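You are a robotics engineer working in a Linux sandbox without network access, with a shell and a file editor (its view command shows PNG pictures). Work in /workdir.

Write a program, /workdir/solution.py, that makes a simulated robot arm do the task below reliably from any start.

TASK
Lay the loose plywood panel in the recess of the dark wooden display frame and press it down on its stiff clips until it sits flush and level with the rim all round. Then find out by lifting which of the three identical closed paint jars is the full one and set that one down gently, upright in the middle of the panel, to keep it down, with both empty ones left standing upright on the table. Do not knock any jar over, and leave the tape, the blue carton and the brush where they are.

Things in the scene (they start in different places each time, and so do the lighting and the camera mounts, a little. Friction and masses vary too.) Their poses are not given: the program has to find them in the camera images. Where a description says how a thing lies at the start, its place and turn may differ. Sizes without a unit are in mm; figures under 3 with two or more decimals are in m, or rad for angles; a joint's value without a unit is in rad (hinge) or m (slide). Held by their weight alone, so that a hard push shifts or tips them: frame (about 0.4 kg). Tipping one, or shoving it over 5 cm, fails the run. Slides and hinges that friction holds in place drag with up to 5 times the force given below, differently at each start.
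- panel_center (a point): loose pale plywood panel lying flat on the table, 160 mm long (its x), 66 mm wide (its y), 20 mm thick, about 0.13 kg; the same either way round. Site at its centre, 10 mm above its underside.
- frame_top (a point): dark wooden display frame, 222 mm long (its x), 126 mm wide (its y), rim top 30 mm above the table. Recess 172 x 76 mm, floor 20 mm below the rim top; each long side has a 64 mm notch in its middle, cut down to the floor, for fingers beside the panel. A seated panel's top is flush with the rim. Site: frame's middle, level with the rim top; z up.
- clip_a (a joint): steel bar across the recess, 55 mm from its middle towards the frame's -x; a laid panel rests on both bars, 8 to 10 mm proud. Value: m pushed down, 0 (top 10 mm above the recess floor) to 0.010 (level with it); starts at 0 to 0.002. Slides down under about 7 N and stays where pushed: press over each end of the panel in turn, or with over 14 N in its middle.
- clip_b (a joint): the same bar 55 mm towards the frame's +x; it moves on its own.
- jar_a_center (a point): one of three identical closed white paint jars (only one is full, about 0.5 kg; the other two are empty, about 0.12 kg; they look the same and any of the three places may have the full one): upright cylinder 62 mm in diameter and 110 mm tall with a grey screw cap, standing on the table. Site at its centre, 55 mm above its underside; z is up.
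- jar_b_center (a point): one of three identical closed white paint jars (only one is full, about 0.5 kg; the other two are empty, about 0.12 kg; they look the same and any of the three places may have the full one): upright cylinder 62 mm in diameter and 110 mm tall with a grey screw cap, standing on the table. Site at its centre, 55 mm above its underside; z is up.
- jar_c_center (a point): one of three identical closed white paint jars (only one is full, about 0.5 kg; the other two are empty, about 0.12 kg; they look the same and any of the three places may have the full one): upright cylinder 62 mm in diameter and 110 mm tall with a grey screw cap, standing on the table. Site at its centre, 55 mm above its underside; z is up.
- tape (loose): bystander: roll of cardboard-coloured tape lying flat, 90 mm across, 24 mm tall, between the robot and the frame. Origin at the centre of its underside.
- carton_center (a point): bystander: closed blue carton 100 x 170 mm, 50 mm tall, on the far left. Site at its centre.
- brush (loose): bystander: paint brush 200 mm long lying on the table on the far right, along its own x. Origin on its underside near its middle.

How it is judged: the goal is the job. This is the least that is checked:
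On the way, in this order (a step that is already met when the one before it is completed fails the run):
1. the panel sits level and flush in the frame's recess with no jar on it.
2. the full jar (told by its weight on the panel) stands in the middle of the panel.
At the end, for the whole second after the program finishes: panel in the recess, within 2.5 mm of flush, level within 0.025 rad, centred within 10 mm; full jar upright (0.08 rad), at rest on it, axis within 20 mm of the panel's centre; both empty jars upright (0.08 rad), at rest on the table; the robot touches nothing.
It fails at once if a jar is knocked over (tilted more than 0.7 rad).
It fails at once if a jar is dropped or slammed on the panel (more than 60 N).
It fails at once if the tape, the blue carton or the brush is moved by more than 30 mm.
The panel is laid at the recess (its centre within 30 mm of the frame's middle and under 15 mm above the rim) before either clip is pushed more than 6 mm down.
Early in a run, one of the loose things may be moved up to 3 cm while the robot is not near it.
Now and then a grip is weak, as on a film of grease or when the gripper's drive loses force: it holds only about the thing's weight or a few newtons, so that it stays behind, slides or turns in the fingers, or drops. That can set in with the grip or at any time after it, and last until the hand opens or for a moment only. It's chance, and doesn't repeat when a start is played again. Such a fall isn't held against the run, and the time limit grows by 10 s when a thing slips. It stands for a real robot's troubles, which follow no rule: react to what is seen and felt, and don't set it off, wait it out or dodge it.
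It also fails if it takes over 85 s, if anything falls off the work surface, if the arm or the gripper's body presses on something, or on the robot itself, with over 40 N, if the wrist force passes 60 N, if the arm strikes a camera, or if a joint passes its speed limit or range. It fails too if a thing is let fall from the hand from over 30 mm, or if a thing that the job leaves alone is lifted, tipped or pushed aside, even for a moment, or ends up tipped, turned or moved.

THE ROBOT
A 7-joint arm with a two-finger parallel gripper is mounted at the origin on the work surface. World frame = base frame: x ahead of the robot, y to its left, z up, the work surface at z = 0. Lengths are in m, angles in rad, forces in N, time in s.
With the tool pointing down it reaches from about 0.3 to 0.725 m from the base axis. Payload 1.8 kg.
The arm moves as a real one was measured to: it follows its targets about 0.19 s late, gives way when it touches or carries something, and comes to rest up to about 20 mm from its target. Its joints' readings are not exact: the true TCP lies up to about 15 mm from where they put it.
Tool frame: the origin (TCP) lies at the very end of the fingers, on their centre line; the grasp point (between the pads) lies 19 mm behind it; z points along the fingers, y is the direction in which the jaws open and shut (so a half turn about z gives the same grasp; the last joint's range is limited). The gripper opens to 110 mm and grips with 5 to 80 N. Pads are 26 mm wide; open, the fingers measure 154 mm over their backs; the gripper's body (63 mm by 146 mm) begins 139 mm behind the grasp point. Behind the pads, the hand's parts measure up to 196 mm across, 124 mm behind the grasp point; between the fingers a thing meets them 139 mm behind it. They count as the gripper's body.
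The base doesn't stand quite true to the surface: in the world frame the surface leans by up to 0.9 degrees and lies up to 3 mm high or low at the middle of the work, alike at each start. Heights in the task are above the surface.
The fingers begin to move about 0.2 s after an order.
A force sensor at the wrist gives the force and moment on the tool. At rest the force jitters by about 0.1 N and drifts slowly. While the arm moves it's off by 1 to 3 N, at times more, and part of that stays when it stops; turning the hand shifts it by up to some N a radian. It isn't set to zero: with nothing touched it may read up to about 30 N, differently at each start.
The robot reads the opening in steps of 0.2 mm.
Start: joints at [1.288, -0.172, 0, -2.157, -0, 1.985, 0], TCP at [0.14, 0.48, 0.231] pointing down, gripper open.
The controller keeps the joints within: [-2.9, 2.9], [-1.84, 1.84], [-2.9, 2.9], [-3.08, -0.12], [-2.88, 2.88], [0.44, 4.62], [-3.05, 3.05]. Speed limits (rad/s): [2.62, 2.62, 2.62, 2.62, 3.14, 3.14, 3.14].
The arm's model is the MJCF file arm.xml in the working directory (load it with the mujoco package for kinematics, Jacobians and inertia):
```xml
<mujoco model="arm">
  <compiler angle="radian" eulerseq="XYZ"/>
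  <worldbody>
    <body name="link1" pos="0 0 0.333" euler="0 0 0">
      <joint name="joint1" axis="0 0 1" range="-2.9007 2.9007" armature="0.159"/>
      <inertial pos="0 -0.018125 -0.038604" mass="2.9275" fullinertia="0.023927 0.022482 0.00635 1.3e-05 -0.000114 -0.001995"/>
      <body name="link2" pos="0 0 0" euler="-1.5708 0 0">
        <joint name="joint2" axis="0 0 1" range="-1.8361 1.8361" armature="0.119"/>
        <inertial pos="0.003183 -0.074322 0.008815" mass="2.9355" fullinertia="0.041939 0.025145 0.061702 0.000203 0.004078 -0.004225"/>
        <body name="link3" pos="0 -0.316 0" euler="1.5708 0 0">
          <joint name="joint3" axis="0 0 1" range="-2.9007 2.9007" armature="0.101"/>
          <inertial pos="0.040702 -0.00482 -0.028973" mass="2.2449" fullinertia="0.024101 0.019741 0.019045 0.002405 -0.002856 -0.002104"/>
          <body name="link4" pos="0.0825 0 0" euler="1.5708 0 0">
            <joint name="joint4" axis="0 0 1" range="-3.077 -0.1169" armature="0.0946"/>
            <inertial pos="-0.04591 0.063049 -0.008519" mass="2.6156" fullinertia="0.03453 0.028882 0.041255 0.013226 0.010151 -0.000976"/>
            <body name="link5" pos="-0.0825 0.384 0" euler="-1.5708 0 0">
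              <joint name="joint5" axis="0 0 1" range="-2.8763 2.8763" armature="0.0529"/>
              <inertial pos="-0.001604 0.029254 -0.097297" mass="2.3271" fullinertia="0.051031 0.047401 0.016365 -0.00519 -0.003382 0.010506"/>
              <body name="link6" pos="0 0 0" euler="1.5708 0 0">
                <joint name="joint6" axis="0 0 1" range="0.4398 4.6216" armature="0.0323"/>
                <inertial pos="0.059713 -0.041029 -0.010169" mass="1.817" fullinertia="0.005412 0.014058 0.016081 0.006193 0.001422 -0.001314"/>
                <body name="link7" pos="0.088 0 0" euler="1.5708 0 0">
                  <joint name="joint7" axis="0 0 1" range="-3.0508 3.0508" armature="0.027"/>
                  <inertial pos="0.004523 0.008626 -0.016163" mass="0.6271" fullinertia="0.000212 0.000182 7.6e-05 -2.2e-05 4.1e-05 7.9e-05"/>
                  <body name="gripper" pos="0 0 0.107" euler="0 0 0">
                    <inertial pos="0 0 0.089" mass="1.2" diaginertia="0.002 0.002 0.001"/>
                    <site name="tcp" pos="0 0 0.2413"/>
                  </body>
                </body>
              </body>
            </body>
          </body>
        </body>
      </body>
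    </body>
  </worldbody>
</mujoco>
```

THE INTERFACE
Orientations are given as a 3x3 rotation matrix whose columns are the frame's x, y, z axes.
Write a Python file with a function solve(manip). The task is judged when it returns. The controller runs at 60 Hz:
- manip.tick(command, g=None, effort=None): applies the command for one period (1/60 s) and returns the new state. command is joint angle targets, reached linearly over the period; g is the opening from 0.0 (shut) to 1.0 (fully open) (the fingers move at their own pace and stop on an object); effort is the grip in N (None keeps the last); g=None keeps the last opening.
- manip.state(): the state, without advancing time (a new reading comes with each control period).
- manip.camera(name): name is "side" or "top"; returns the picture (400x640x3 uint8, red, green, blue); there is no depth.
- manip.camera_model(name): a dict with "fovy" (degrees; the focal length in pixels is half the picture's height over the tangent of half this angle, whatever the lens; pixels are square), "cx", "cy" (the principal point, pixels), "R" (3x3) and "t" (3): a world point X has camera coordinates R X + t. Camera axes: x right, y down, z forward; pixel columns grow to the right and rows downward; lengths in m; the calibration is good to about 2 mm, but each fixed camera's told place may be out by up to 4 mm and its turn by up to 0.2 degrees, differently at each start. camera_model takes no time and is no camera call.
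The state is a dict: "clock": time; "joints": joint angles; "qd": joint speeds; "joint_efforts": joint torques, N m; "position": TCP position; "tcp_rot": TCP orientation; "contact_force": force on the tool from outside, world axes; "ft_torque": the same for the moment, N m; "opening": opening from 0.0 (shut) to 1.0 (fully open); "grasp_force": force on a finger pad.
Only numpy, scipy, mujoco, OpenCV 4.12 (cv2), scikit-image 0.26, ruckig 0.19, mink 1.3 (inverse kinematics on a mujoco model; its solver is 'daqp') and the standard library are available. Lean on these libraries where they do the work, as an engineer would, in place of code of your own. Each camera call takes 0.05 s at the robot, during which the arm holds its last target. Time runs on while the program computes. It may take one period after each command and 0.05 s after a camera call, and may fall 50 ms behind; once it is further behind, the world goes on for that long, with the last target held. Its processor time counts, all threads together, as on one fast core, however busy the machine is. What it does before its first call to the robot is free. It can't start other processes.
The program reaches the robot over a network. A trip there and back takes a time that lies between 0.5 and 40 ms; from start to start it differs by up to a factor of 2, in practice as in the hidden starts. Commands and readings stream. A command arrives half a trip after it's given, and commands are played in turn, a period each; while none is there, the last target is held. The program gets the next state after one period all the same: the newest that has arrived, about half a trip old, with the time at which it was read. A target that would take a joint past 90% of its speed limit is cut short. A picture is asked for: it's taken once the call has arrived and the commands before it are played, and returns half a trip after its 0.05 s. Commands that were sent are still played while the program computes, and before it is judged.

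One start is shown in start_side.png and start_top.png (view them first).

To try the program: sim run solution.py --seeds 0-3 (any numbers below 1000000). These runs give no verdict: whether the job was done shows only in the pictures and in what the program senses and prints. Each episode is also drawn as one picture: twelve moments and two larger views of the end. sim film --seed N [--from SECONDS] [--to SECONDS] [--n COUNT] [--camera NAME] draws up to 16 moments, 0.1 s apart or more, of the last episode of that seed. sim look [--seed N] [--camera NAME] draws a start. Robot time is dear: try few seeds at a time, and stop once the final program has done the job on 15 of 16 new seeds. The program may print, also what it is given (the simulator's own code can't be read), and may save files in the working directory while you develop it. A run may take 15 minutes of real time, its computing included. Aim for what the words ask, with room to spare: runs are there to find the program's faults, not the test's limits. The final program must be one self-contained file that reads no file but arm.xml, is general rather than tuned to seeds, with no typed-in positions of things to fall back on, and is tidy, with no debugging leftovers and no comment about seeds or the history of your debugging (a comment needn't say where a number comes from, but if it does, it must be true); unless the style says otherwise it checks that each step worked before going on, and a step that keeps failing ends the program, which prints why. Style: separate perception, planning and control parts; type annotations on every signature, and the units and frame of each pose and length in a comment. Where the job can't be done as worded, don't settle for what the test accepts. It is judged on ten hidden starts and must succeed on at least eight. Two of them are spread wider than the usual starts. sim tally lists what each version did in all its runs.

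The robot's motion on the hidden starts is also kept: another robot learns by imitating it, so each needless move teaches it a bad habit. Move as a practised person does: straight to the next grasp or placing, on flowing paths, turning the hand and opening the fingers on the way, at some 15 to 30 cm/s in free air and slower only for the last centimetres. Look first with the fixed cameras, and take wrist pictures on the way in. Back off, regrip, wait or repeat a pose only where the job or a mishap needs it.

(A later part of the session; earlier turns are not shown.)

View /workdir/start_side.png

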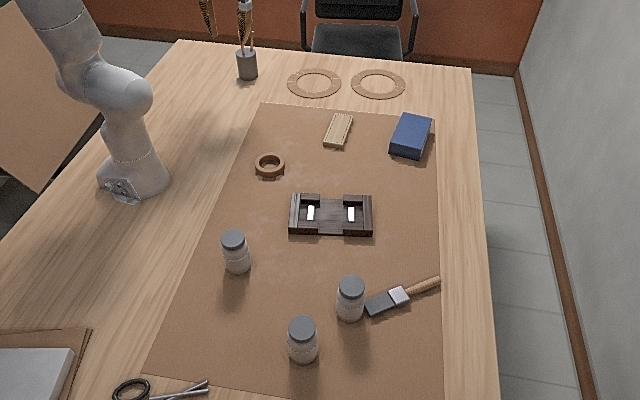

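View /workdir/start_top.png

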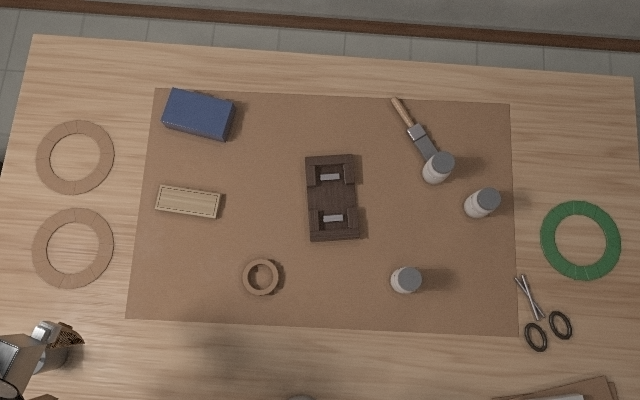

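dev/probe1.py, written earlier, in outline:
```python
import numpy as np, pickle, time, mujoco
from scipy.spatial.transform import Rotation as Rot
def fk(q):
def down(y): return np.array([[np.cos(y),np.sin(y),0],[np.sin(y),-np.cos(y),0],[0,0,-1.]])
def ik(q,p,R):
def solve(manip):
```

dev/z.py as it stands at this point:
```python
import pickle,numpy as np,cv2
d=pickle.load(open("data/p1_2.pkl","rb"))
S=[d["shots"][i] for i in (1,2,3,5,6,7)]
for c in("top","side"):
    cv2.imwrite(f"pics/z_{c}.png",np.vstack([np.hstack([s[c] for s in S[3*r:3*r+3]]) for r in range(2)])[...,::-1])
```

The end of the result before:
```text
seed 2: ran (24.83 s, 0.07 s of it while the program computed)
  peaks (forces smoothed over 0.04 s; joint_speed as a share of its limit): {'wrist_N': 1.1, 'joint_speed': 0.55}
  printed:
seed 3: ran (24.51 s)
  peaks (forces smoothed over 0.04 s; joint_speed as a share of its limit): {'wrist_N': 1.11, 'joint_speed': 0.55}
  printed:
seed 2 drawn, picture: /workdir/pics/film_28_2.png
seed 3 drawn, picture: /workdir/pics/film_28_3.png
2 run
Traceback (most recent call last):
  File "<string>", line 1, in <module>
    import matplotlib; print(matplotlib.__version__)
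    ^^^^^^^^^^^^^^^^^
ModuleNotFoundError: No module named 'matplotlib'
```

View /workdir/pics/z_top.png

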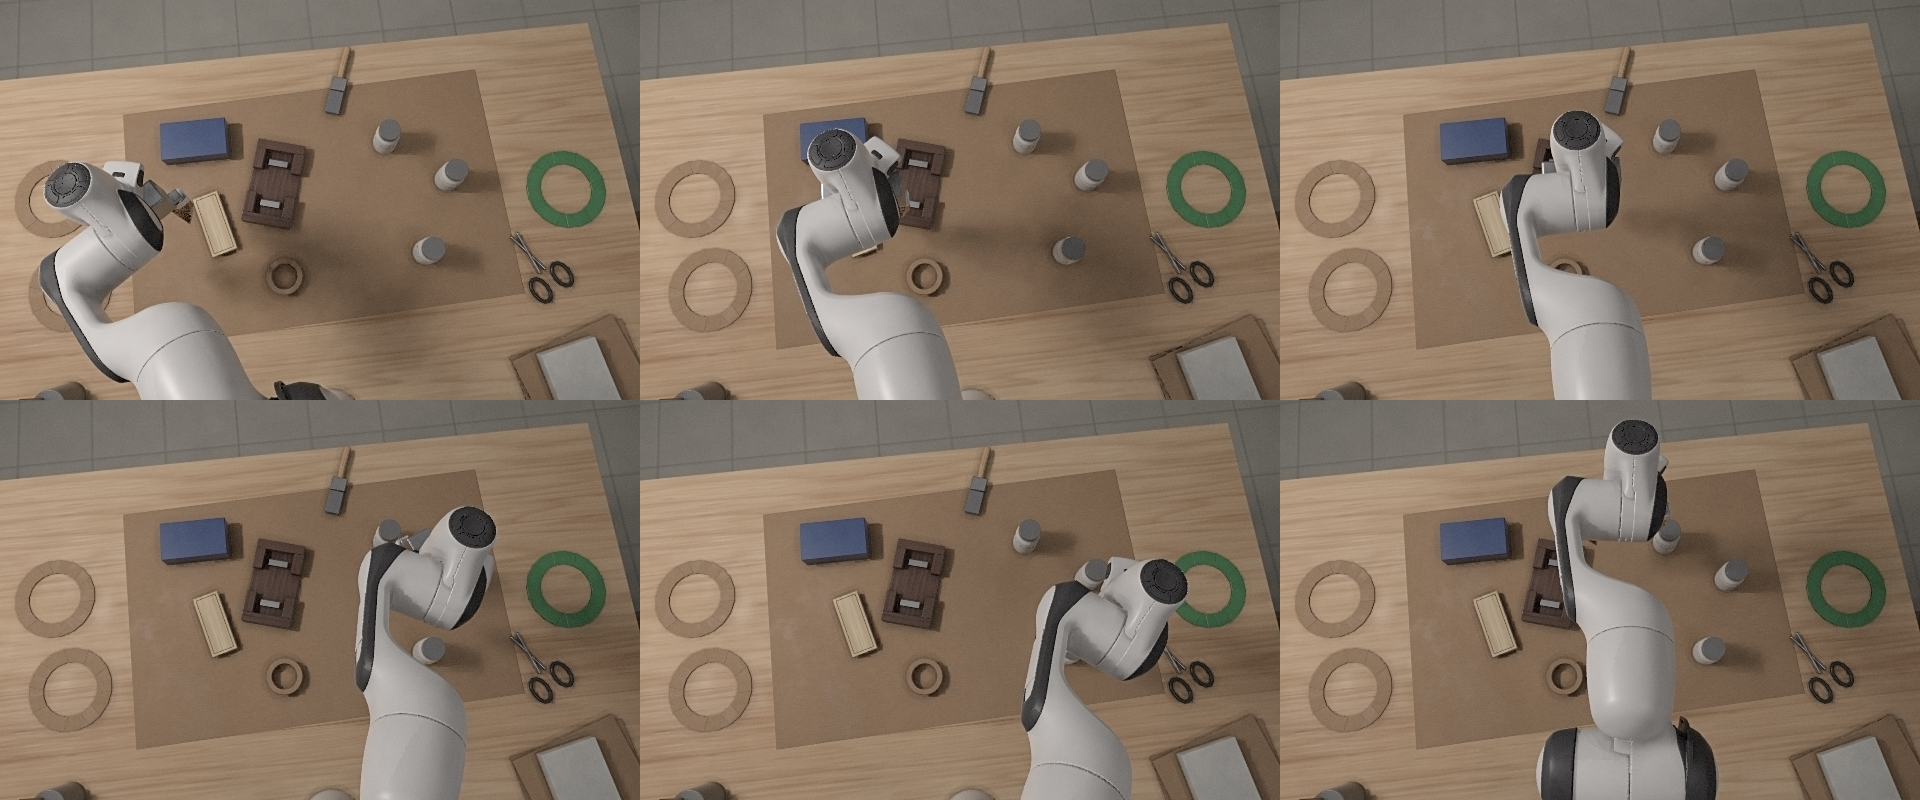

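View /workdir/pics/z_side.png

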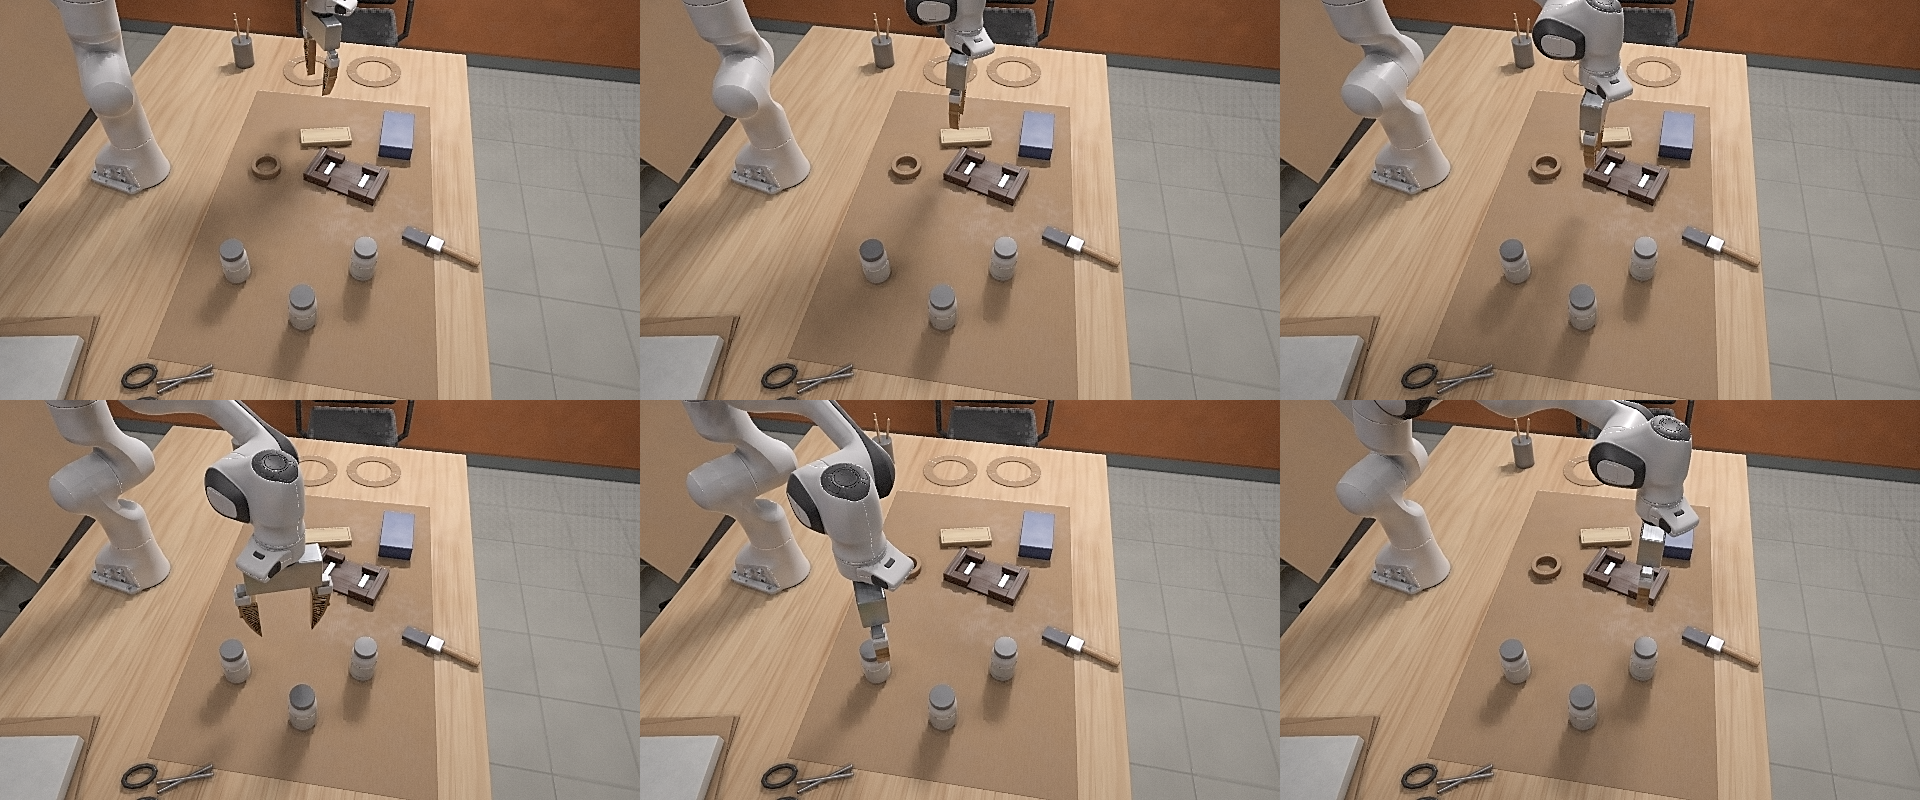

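```bash
cd /workdir; cat > dev/plot.py <<'E'
import numpy as np,cv2
COL=[(200,0,0),(0,140,0),(0,0,220),(0,150,200),(180,0,180),(150,150,0),(0,0,0)]
def plot(t,panels,fn,W=1800,H=240):
    out=[]
    for name,Y in panels:
        Y=np.asarray(Y,float).reshape(len(t),-1); im=np.full((H,W,3),255,np.uint8)
        lo,hi=np.nanmin(Y),np.nanmax(Y); hi+=1e-9
        X=((t-t[0])/(t[-1]-t[0])*(W-70)+65)
        for v in np.linspace(lo,hi,7):
            y=int(H-10-(v-lo)/(hi-lo)*(H-20)); cv2.line(im,(60,y),(W,y),(225,)*3); cv2.putText(im,"%.4g"%v,(0,y+4),0,.4,(0,0,0))
        st=1 if t[-1]-t[0]>6 else .25
        for s in np.arange(np.ceil(t[0]),t[-1],st):
            x=int(np.interp(s,t,X)); cv2.line(im,(x,0),(x,H),(225,)*3); cv2.putText(im,"%g"%s,(x,H-1),0,.35,(0,0,0))
        for k in range(Y.shape[1]):
            cv2.polylines(im,[np.c_[X,H-10-(Y[:,k]-lo)/(hi-lo)*(H-20)].astype(np.int32)],False,COL[k%7],1,cv2.LINE_AA)
        cv2.putText(im,name,(80,14),0,.5,(0,0,0)); out.append(im)
    cv2.imwrite(fn,np.vstack(out))
E
cat > dev/z.py <<'E'
import pickle,numpy as np,cv2,sys
sys.path.insert(0,"dev")
from plot import plot
from probe1 import fk
d=pickle.load(open("data/p1_2.pkl","rb"))
L=d["log"]; t=np.array([s["clock"] for _,s in L]); qc=np.array([q for q,_ in L]); g=lambda k:np.array([s[k] for _,s in L])
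pc=np.array([fk(q)[0] for q in qc])
plot(t,[("q err",qc-g("joints")),("qd",g("qd")),("p err mm",1e3*(pc-g("position"))),("F",g("contact_force")-g("contact_force")[0]),("T",g("ft_torque")),("open",g("opening"))],"pics/plot.png")
for i in np.r_[np.where(np.diff(t)>.06)[0],len(t)-1]: print(np.round(qc[i]-L[i][1]["joints"],4),np.round(1e3*(pc[i]-L[i][1]["position"]),1))
S=d["shots"]
a=[S[5]["side"][20:260,190:370],S[3]["side"][0:240,230:410],S[1]["side"][0:240,240:420]]
cv2.imwrite("pics/z1.png",cv2.resize(np.hstack(a),None,fx=3.6,fy=3.6,interpolation=cv2.INTER_CUBIC)[...,::-1])
E
python dev/z.py
```

View /workdir/pics/plot.png

View /workdir/pics/z1.png

```text
[-0.0082  0.0075  0.0123  0.0228 -0.     -0.0008  0.0157] [6.2 7.4 6. ]
[-0.0088 -0.0295  0.0123 -0.0214 -0.      0.0211  0.0153] [1.4 2.3 7.5]
[-0.0127 -0.0136  0.0123 -0.0102 -0.      0.0212 -0.0164] [ 4.8 -0.3  4.3]
[-0.0126 -0.0136  0.0123 -0.0102 -0.      0.0211 -0.0164] [ 4.8 -0.3  4.3]
[-0.0119  0.0081  0.0123  0.0299 -0.     -0.0247  0.0136] [ 4.  -1.7  7. ]
[-0.0164 -0.029   0.0123 -0.018  -0.      0.0126 -0.0186] [-1.  -2.1  7.4]
[ 0.0019  0.0112 -0.0008  0.0353 -0.     -0.0259  0.0141] [4.3 0.  6.9]
[ 0.0019 -0.0006 -0.0008  0.0243 -0.     -0.0251  0.0141] [1.5 0.5 9.8]
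[-0.0054  0.0047  0.0027  0.0296 -0.     -0.0256 -0.0007] [ 2.2 -2.2  8.6]
```

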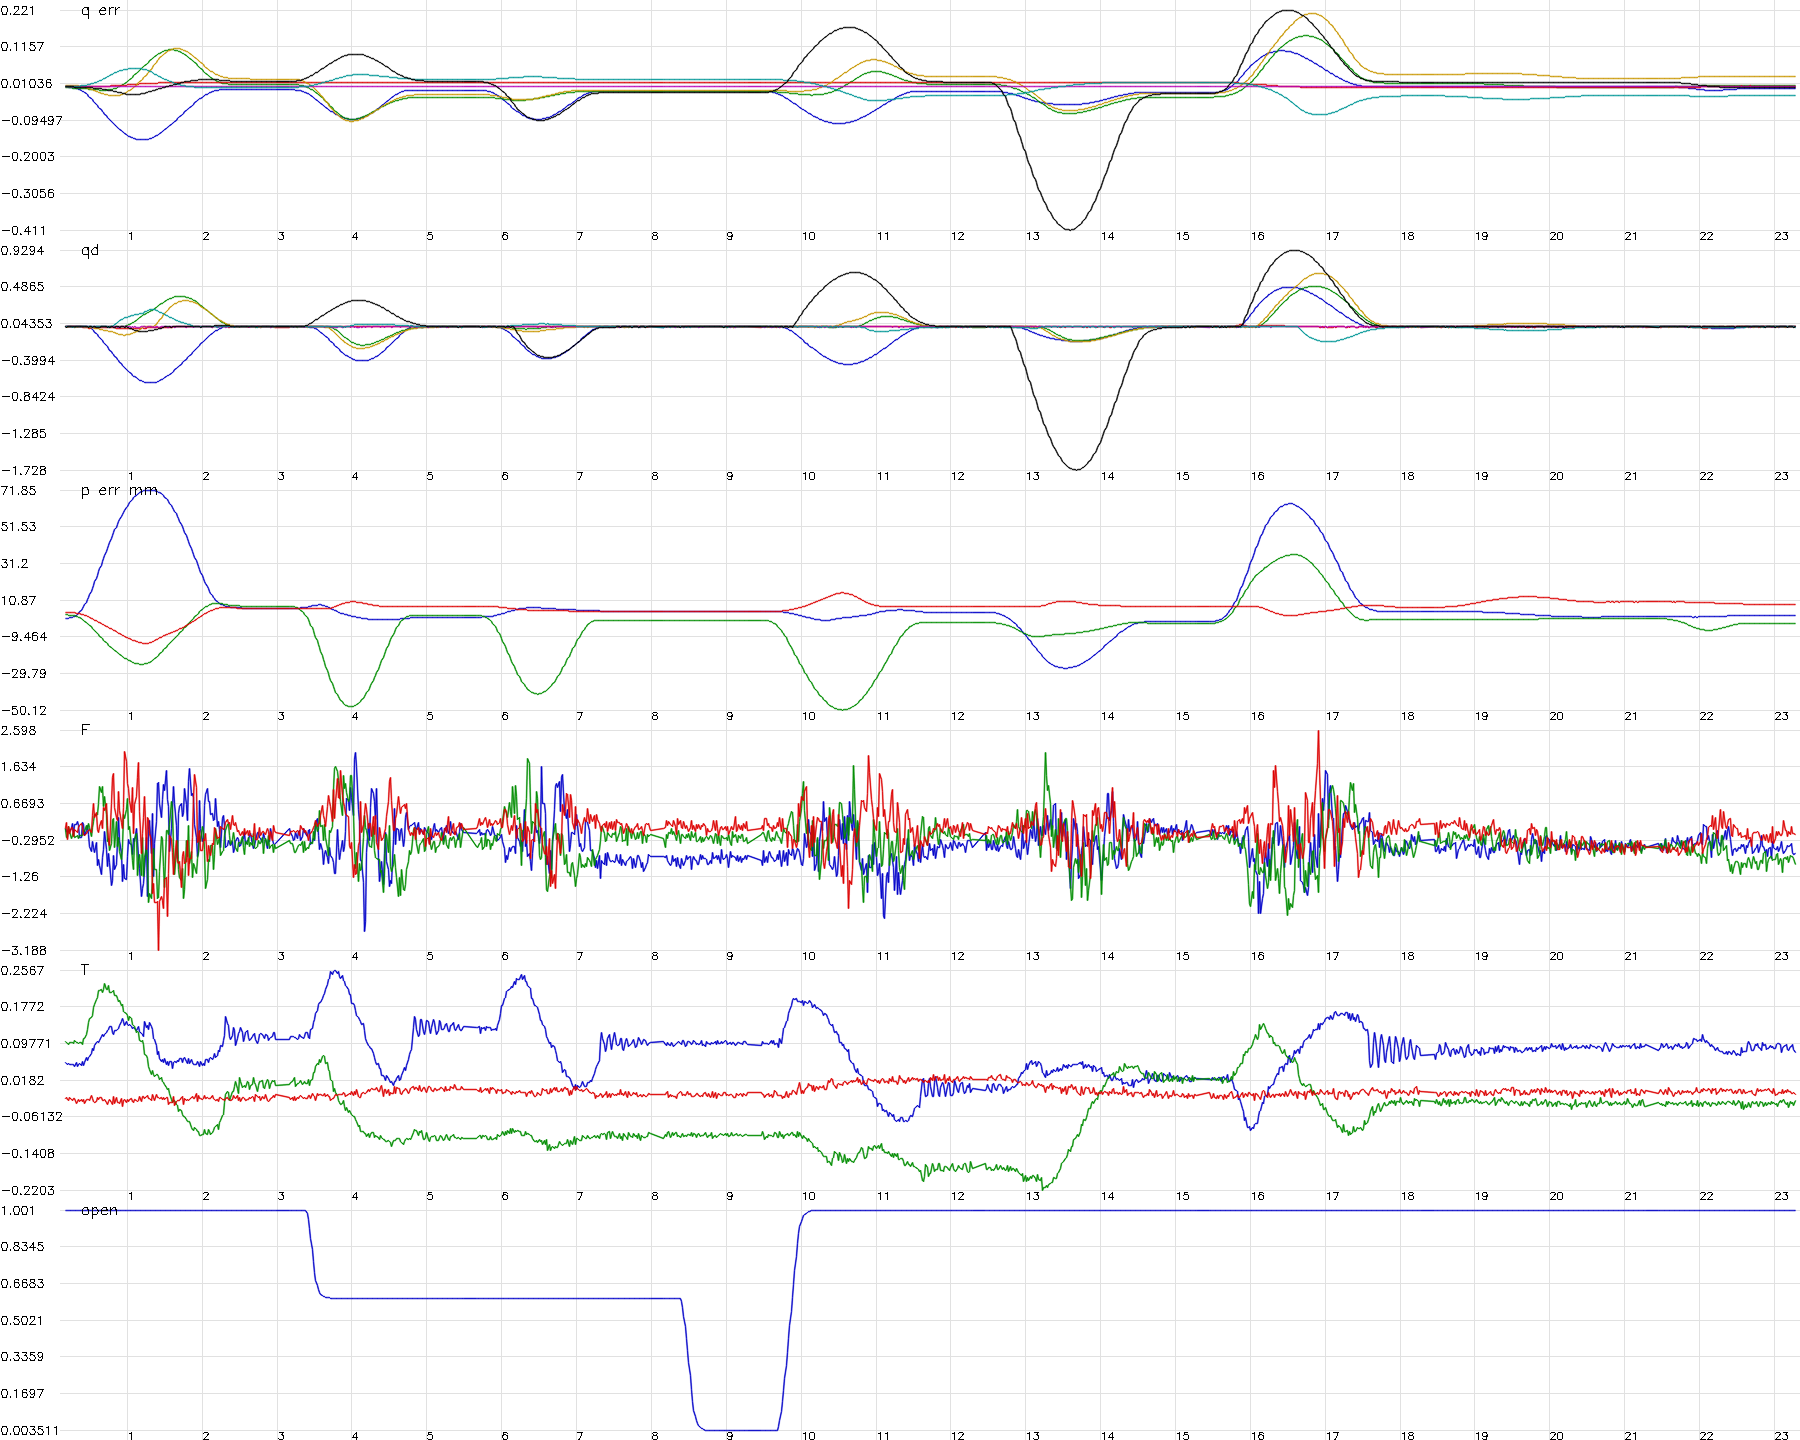

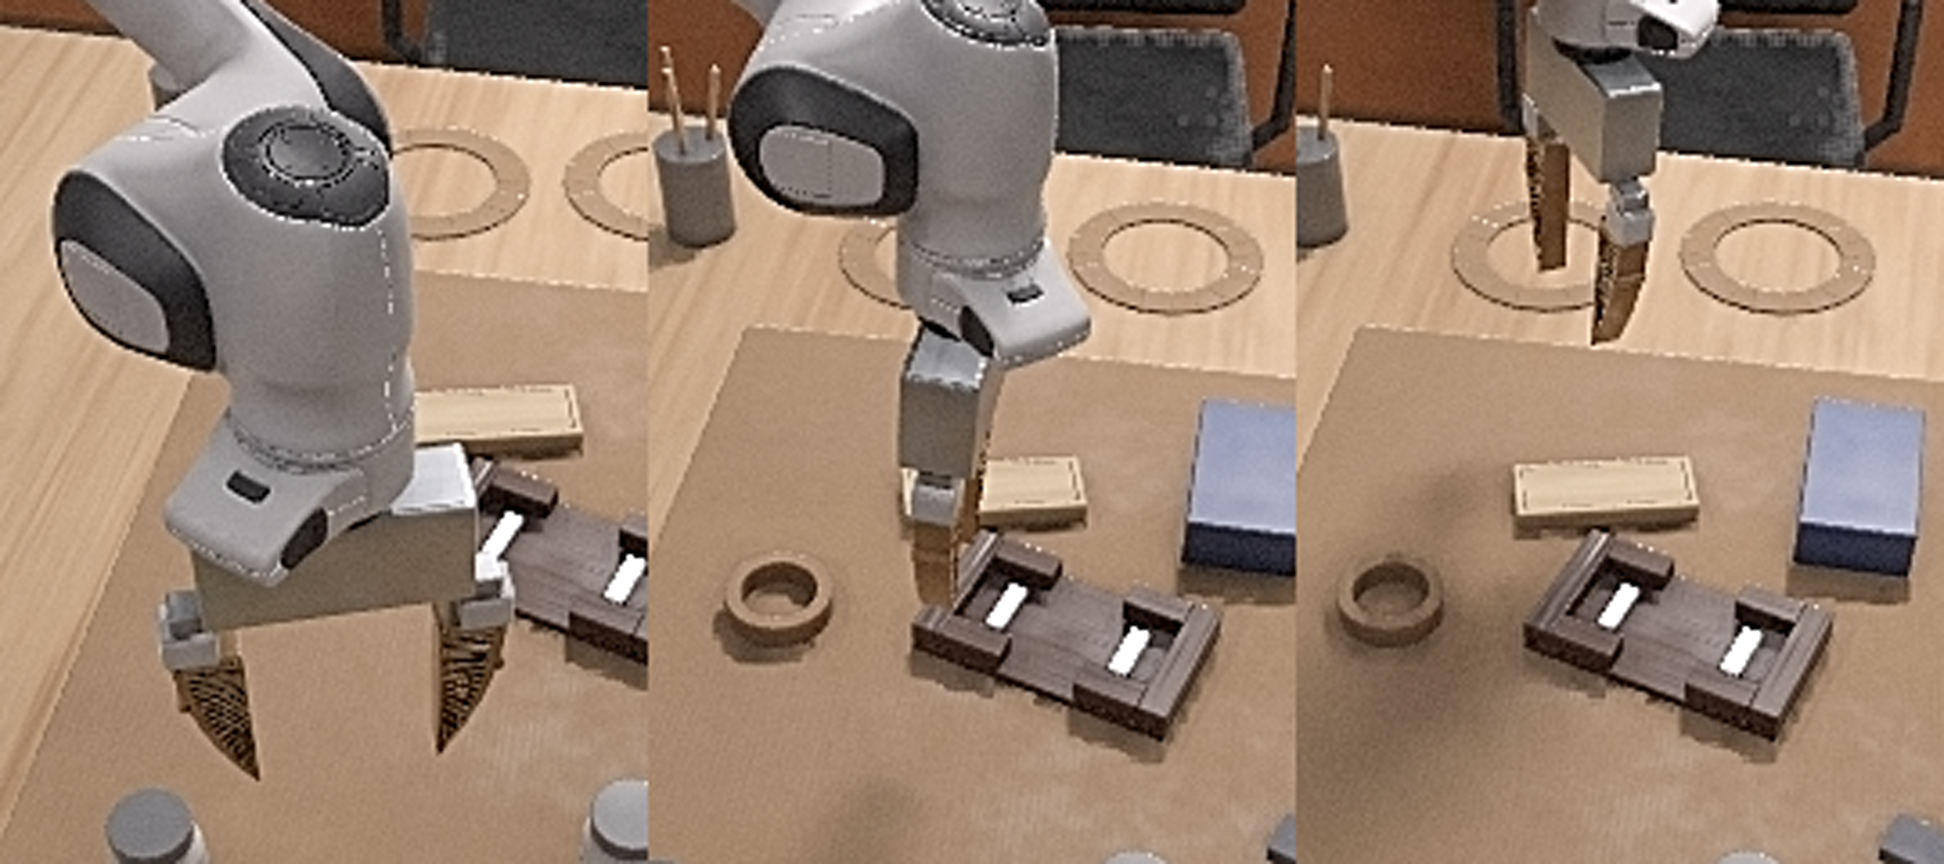

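```bash
cd /workdir; cat > dev/ident.py <<'E'
import pickle,numpy as np,sys,mujoco
sys.path.insert(0,"dev")
from probe1 import fk,m,d as md
from plot import plot
from scipy.signal import savgol_filter
np.set_printoptions(precision=3,suppress=True,linewidth=160)
for seed in (2,3):
  d=pickle.load(open(f"data/p1_{seed}.pkl","rb"))
  L=d["log"]; t=np.array([s["clock"] for _,s in L]); qc=np.array([q for q,_ in L]); g=lambda k:np.array([s[k] for _,s in L])
  q,qd,tau=g("joints"),g("qd"),g("joint_efforts"); qdd=savgol_filter(qd,9,2,deriv=1,delta=1/60,axis=0)
  ID=[]
  for a,b,c in zip(q,qd,qdd):
    md.qpos[:]=a;md.qvel[:]=b;md.qacc[:]=c; mujoco.mj_inverse(m,md); r=md.qfrc_inverse.copy()
    md.qvel[:]=0;md.qacc[:]=0; mujoco.mj_inverse(m,md); ID.append((r,md.qfrc_inverse.copy()))
  ID=np.array(ID); y=tau-ID[:,1]
  if seed==2: plot(t,[("tau-g",y),("dyn",ID[:,0]-ID[:,1]),("qd",qd)],"pics/plot.png")
  for off in (0.2413,0.1,0):
   for lag in (0,1,2,3,4):
    A=[];Y=[]
    for i in range(6,len(t)):
        p,R,J=fk(q[i]); r=-R[:,2]*(0.2413-off); J=J.copy(); J[:3]+=np.cross(J[3:].T,r).T
        e=qc[i-lag]-q[i]; P=J[:3].T@J[:3]; O=J[3:].T@J[3:]
        A.append(np.c_[np.diag(e),P@e,O@e,-np.diag(qd[i]),-P@qd[i],-O@qd[i],np.eye(7)]); Y.append(y[i])
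    A=np.vstack(A);Y=np.concatenate(Y); x=np.linalg.lstsq(A,Y,rcond=None)[0]
    print(seed,off,lag,(A@x-Y).std().round(3),x[:18].round(1))
E
python dev/ident.py
```

View /workdir/pics/plot.png

```text
2 0.2413 0 0.284 [  27.3   38.3   50.2   24.7 1415.8   28.    10.5  134.8   -1.     5.9    8.3   -7.6    7.9   33.5    6.     2.    20.9   -0.2]
2 0.2413 1 0.267 [  30.6   40.4   49.5   26.4 1481.6   28.6   12.4  152.8   -0.9    6.1    8.5   -8.     8.2   31.1    5.9    2.3   22.4   -0.1]
2 0.2413 2 0.25 [  34.3   42.4   48.5   27.9 1546.    29.1   14.6  173.2   -0.5    6.3    8.5   -8.9    8.5   28.6    5.7    2.6   23.8   -0.1]
2 0.2413 3 0.236 [  38.5   44.2   47.3   29.3 1605.2   29.4   16.6  195.8    0.1    6.5    8.4  -10.4    8.6   25.9    5.3    2.8   24.9    0. ]
2 0.2413 4 0.225 [  43.1   45.6   45.9   30.5 1656.6   29.5   18.4  220.     0.8    6.5    8.2  -12.7    8.7   23.1    4.9    2.9   25.6    0.1]
2 0.1 0 0.244 [  15.4   34.4   55.5   22.  1267.    29.5    9.6  183.6    0.1    3.8    8.    19.4    7.2   19.9    5.9    1.8   28.8    0.1]
2 0.1 1 0.221 [  18.    36.3   54.4   23.2 1275.8   30.2   11.2  207.5    0.8    4.1    8.2   18.6    7.4   18.6    5.7    2.    30.7    0.3]
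2 0.1 2 0.196 [  21.2   38.    53.    24.2 1270.2   30.7   12.7  235.     2.     4.4    8.4   17.2    7.5   17.5    5.5    2.2   32.4    0.4]
2 0.1 3 0.17 [  25.2   39.4   51.1   24.9 1245.3   30.9   14.   266.2    3.5    4.7    8.4   15.1    7.5   16.6    5.2    2.3   33.9    0.7]
2 0.1 4 0.145 [  30.1   40.4   48.8   25.4 1199.9   31.    14.9  301.1    5.5    5.     8.3   12.3    7.4   15.8    4.8    2.3   34.9    0.9]
2 0 0 0.233 [  11.2   28.6   57.3   23.  1084.2   27.     9.1  199.5    0.8    3.1    7.2   30.     7.1   -1.     4.7    1.7   31.3    0.3]
2 0 1 0.208 [  13.6   29.8   56.1   24.1 1035.2   27.3   10.4  225.     1.9    3.4    7.4   29.     7.2   -1.7    4.5    1.8   33.2    0.5]
2 0 2 0.181 [ 16.7  30.6  54.5  25.  962.7  27.5  11.7 254.6   3.4   3.7   7.5  27.5   7.2  -2.1   4.2   2.   35.    0.7]
2 0 3 0.151 [ 20.7  31.   52.5  25.6 860.9  27.4  12.6 288.9   5.4   4.1   7.5  25.4   7.1  -2.1   3.9   2.   36.6   1. ]
2 0 4 0.12 [ 25.7  30.9  50.   25.9 728.6  27.   13.  328.1   8.    4.5   7.4  22.7   6.9  -1.7   3.5   1.9  37.8   1.3]
3 0.2413 0 0.267 [  30.6   40.4   49.7   26.4 1317.2   28.6   12.5  152.8   -0.9    6.1    8.5   -7.5    8.2   39.3    5.9    2.3   22.4   -0.1]
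3 0.2413 1 0.25 [  34.4   42.4   48.7   28.  1194.7   29.1   14.6  173.3   -0.6    6.3    8.5   -8.5    8.5   35.9    5.6    2.6   23.8   -0.1]
3 0.2413 2 0.236 [  38.6   44.2   47.5   29.3 1048.3   29.4   16.7  195.8    0.     6.5    8.4  -10.1    8.6   32.1    5.3    2.8   24.9    0. ]
3 0.2413 3 0.225 [ 43.1  45.6  46.1  30.5 886.   29.5  18.4 220.    0.8   6.5   8.2 -12.4   8.7  28.2   4.9   2.9  25.6   0.1]
3 0.2413 4 0.221 [ 47.7  46.8  44.7  31.4 725.5  29.5  19.5 244.8   1.7   6.4   7.9 -15.4   8.6  24.2   4.5   2.8  25.6   0.2]
3 0.1 0 0.22 [  17.9   36.3   54.3   23.2 1556.3   30.2   11.2  207.9    0.8    4.1    8.2   19.2    7.4   26.5    5.7    2.    30.7    0.3]
3 0.1 1 0.195 [  21.2   38.    52.8   24.2 1359.8   30.7   12.7  235.3    1.9    4.4    8.4   17.7    7.5   24.3    5.5    2.2   32.4    0.4]
3 0.1 2 0.17 [  25.2   39.4   50.9   24.9 1120.3   30.9   14.1  266.5    3.5    4.7    8.4   15.6    7.5   22.1    5.2    2.3   33.9    0.7]
3 0.1 3 0.145 [ 30.1  40.4  48.6  25.4 845.3  31.   14.9 301.3   5.5   5.    8.3  12.7   7.4  19.9   4.8   2.3  35.    0.9]
3 0.1 4 0.125 [ 35.7  41.2  46.1  25.5 555.6  31.   14.9 339.1   7.6   5.2   8.2   9.    7.2  17.6   4.3   2.1  35.3   1.1]
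3 0 0 0.208 [  13.5   29.8   55.9   24.1 2016.9   27.4   10.4  225.5    1.8    3.4    7.4   29.8    7.2    6.     4.5    1.9   33.3    0.5]
3 0 1 0.181 [  16.6   30.6   54.3   25.  1786.    27.5   11.7  255.1    3.4    3.7    7.5   28.1    7.2    4.6    4.2    2.    35.1    0.7]
3 0 2 0.151 [  20.7   31.    52.2   25.6 1505.7   27.4   12.7  289.3    5.4    4.1    7.5   25.9    7.1    3.4    3.9    2.    36.6    1. ]
3 0 3 0.119 [  25.7   30.9   49.7   25.9 1182.8   27.    13.   328.4    7.9    4.5    7.5   23.1    6.9    2.4    3.5    2.    37.9    1.3]
3 0 4 0.088 [ 31.5  30.4  46.9  25.8 837.9  26.5  12.5 372.1  10.8   4.8   7.3  19.7   6.6   1.4   3.    1.7  38.4   1.6]
```

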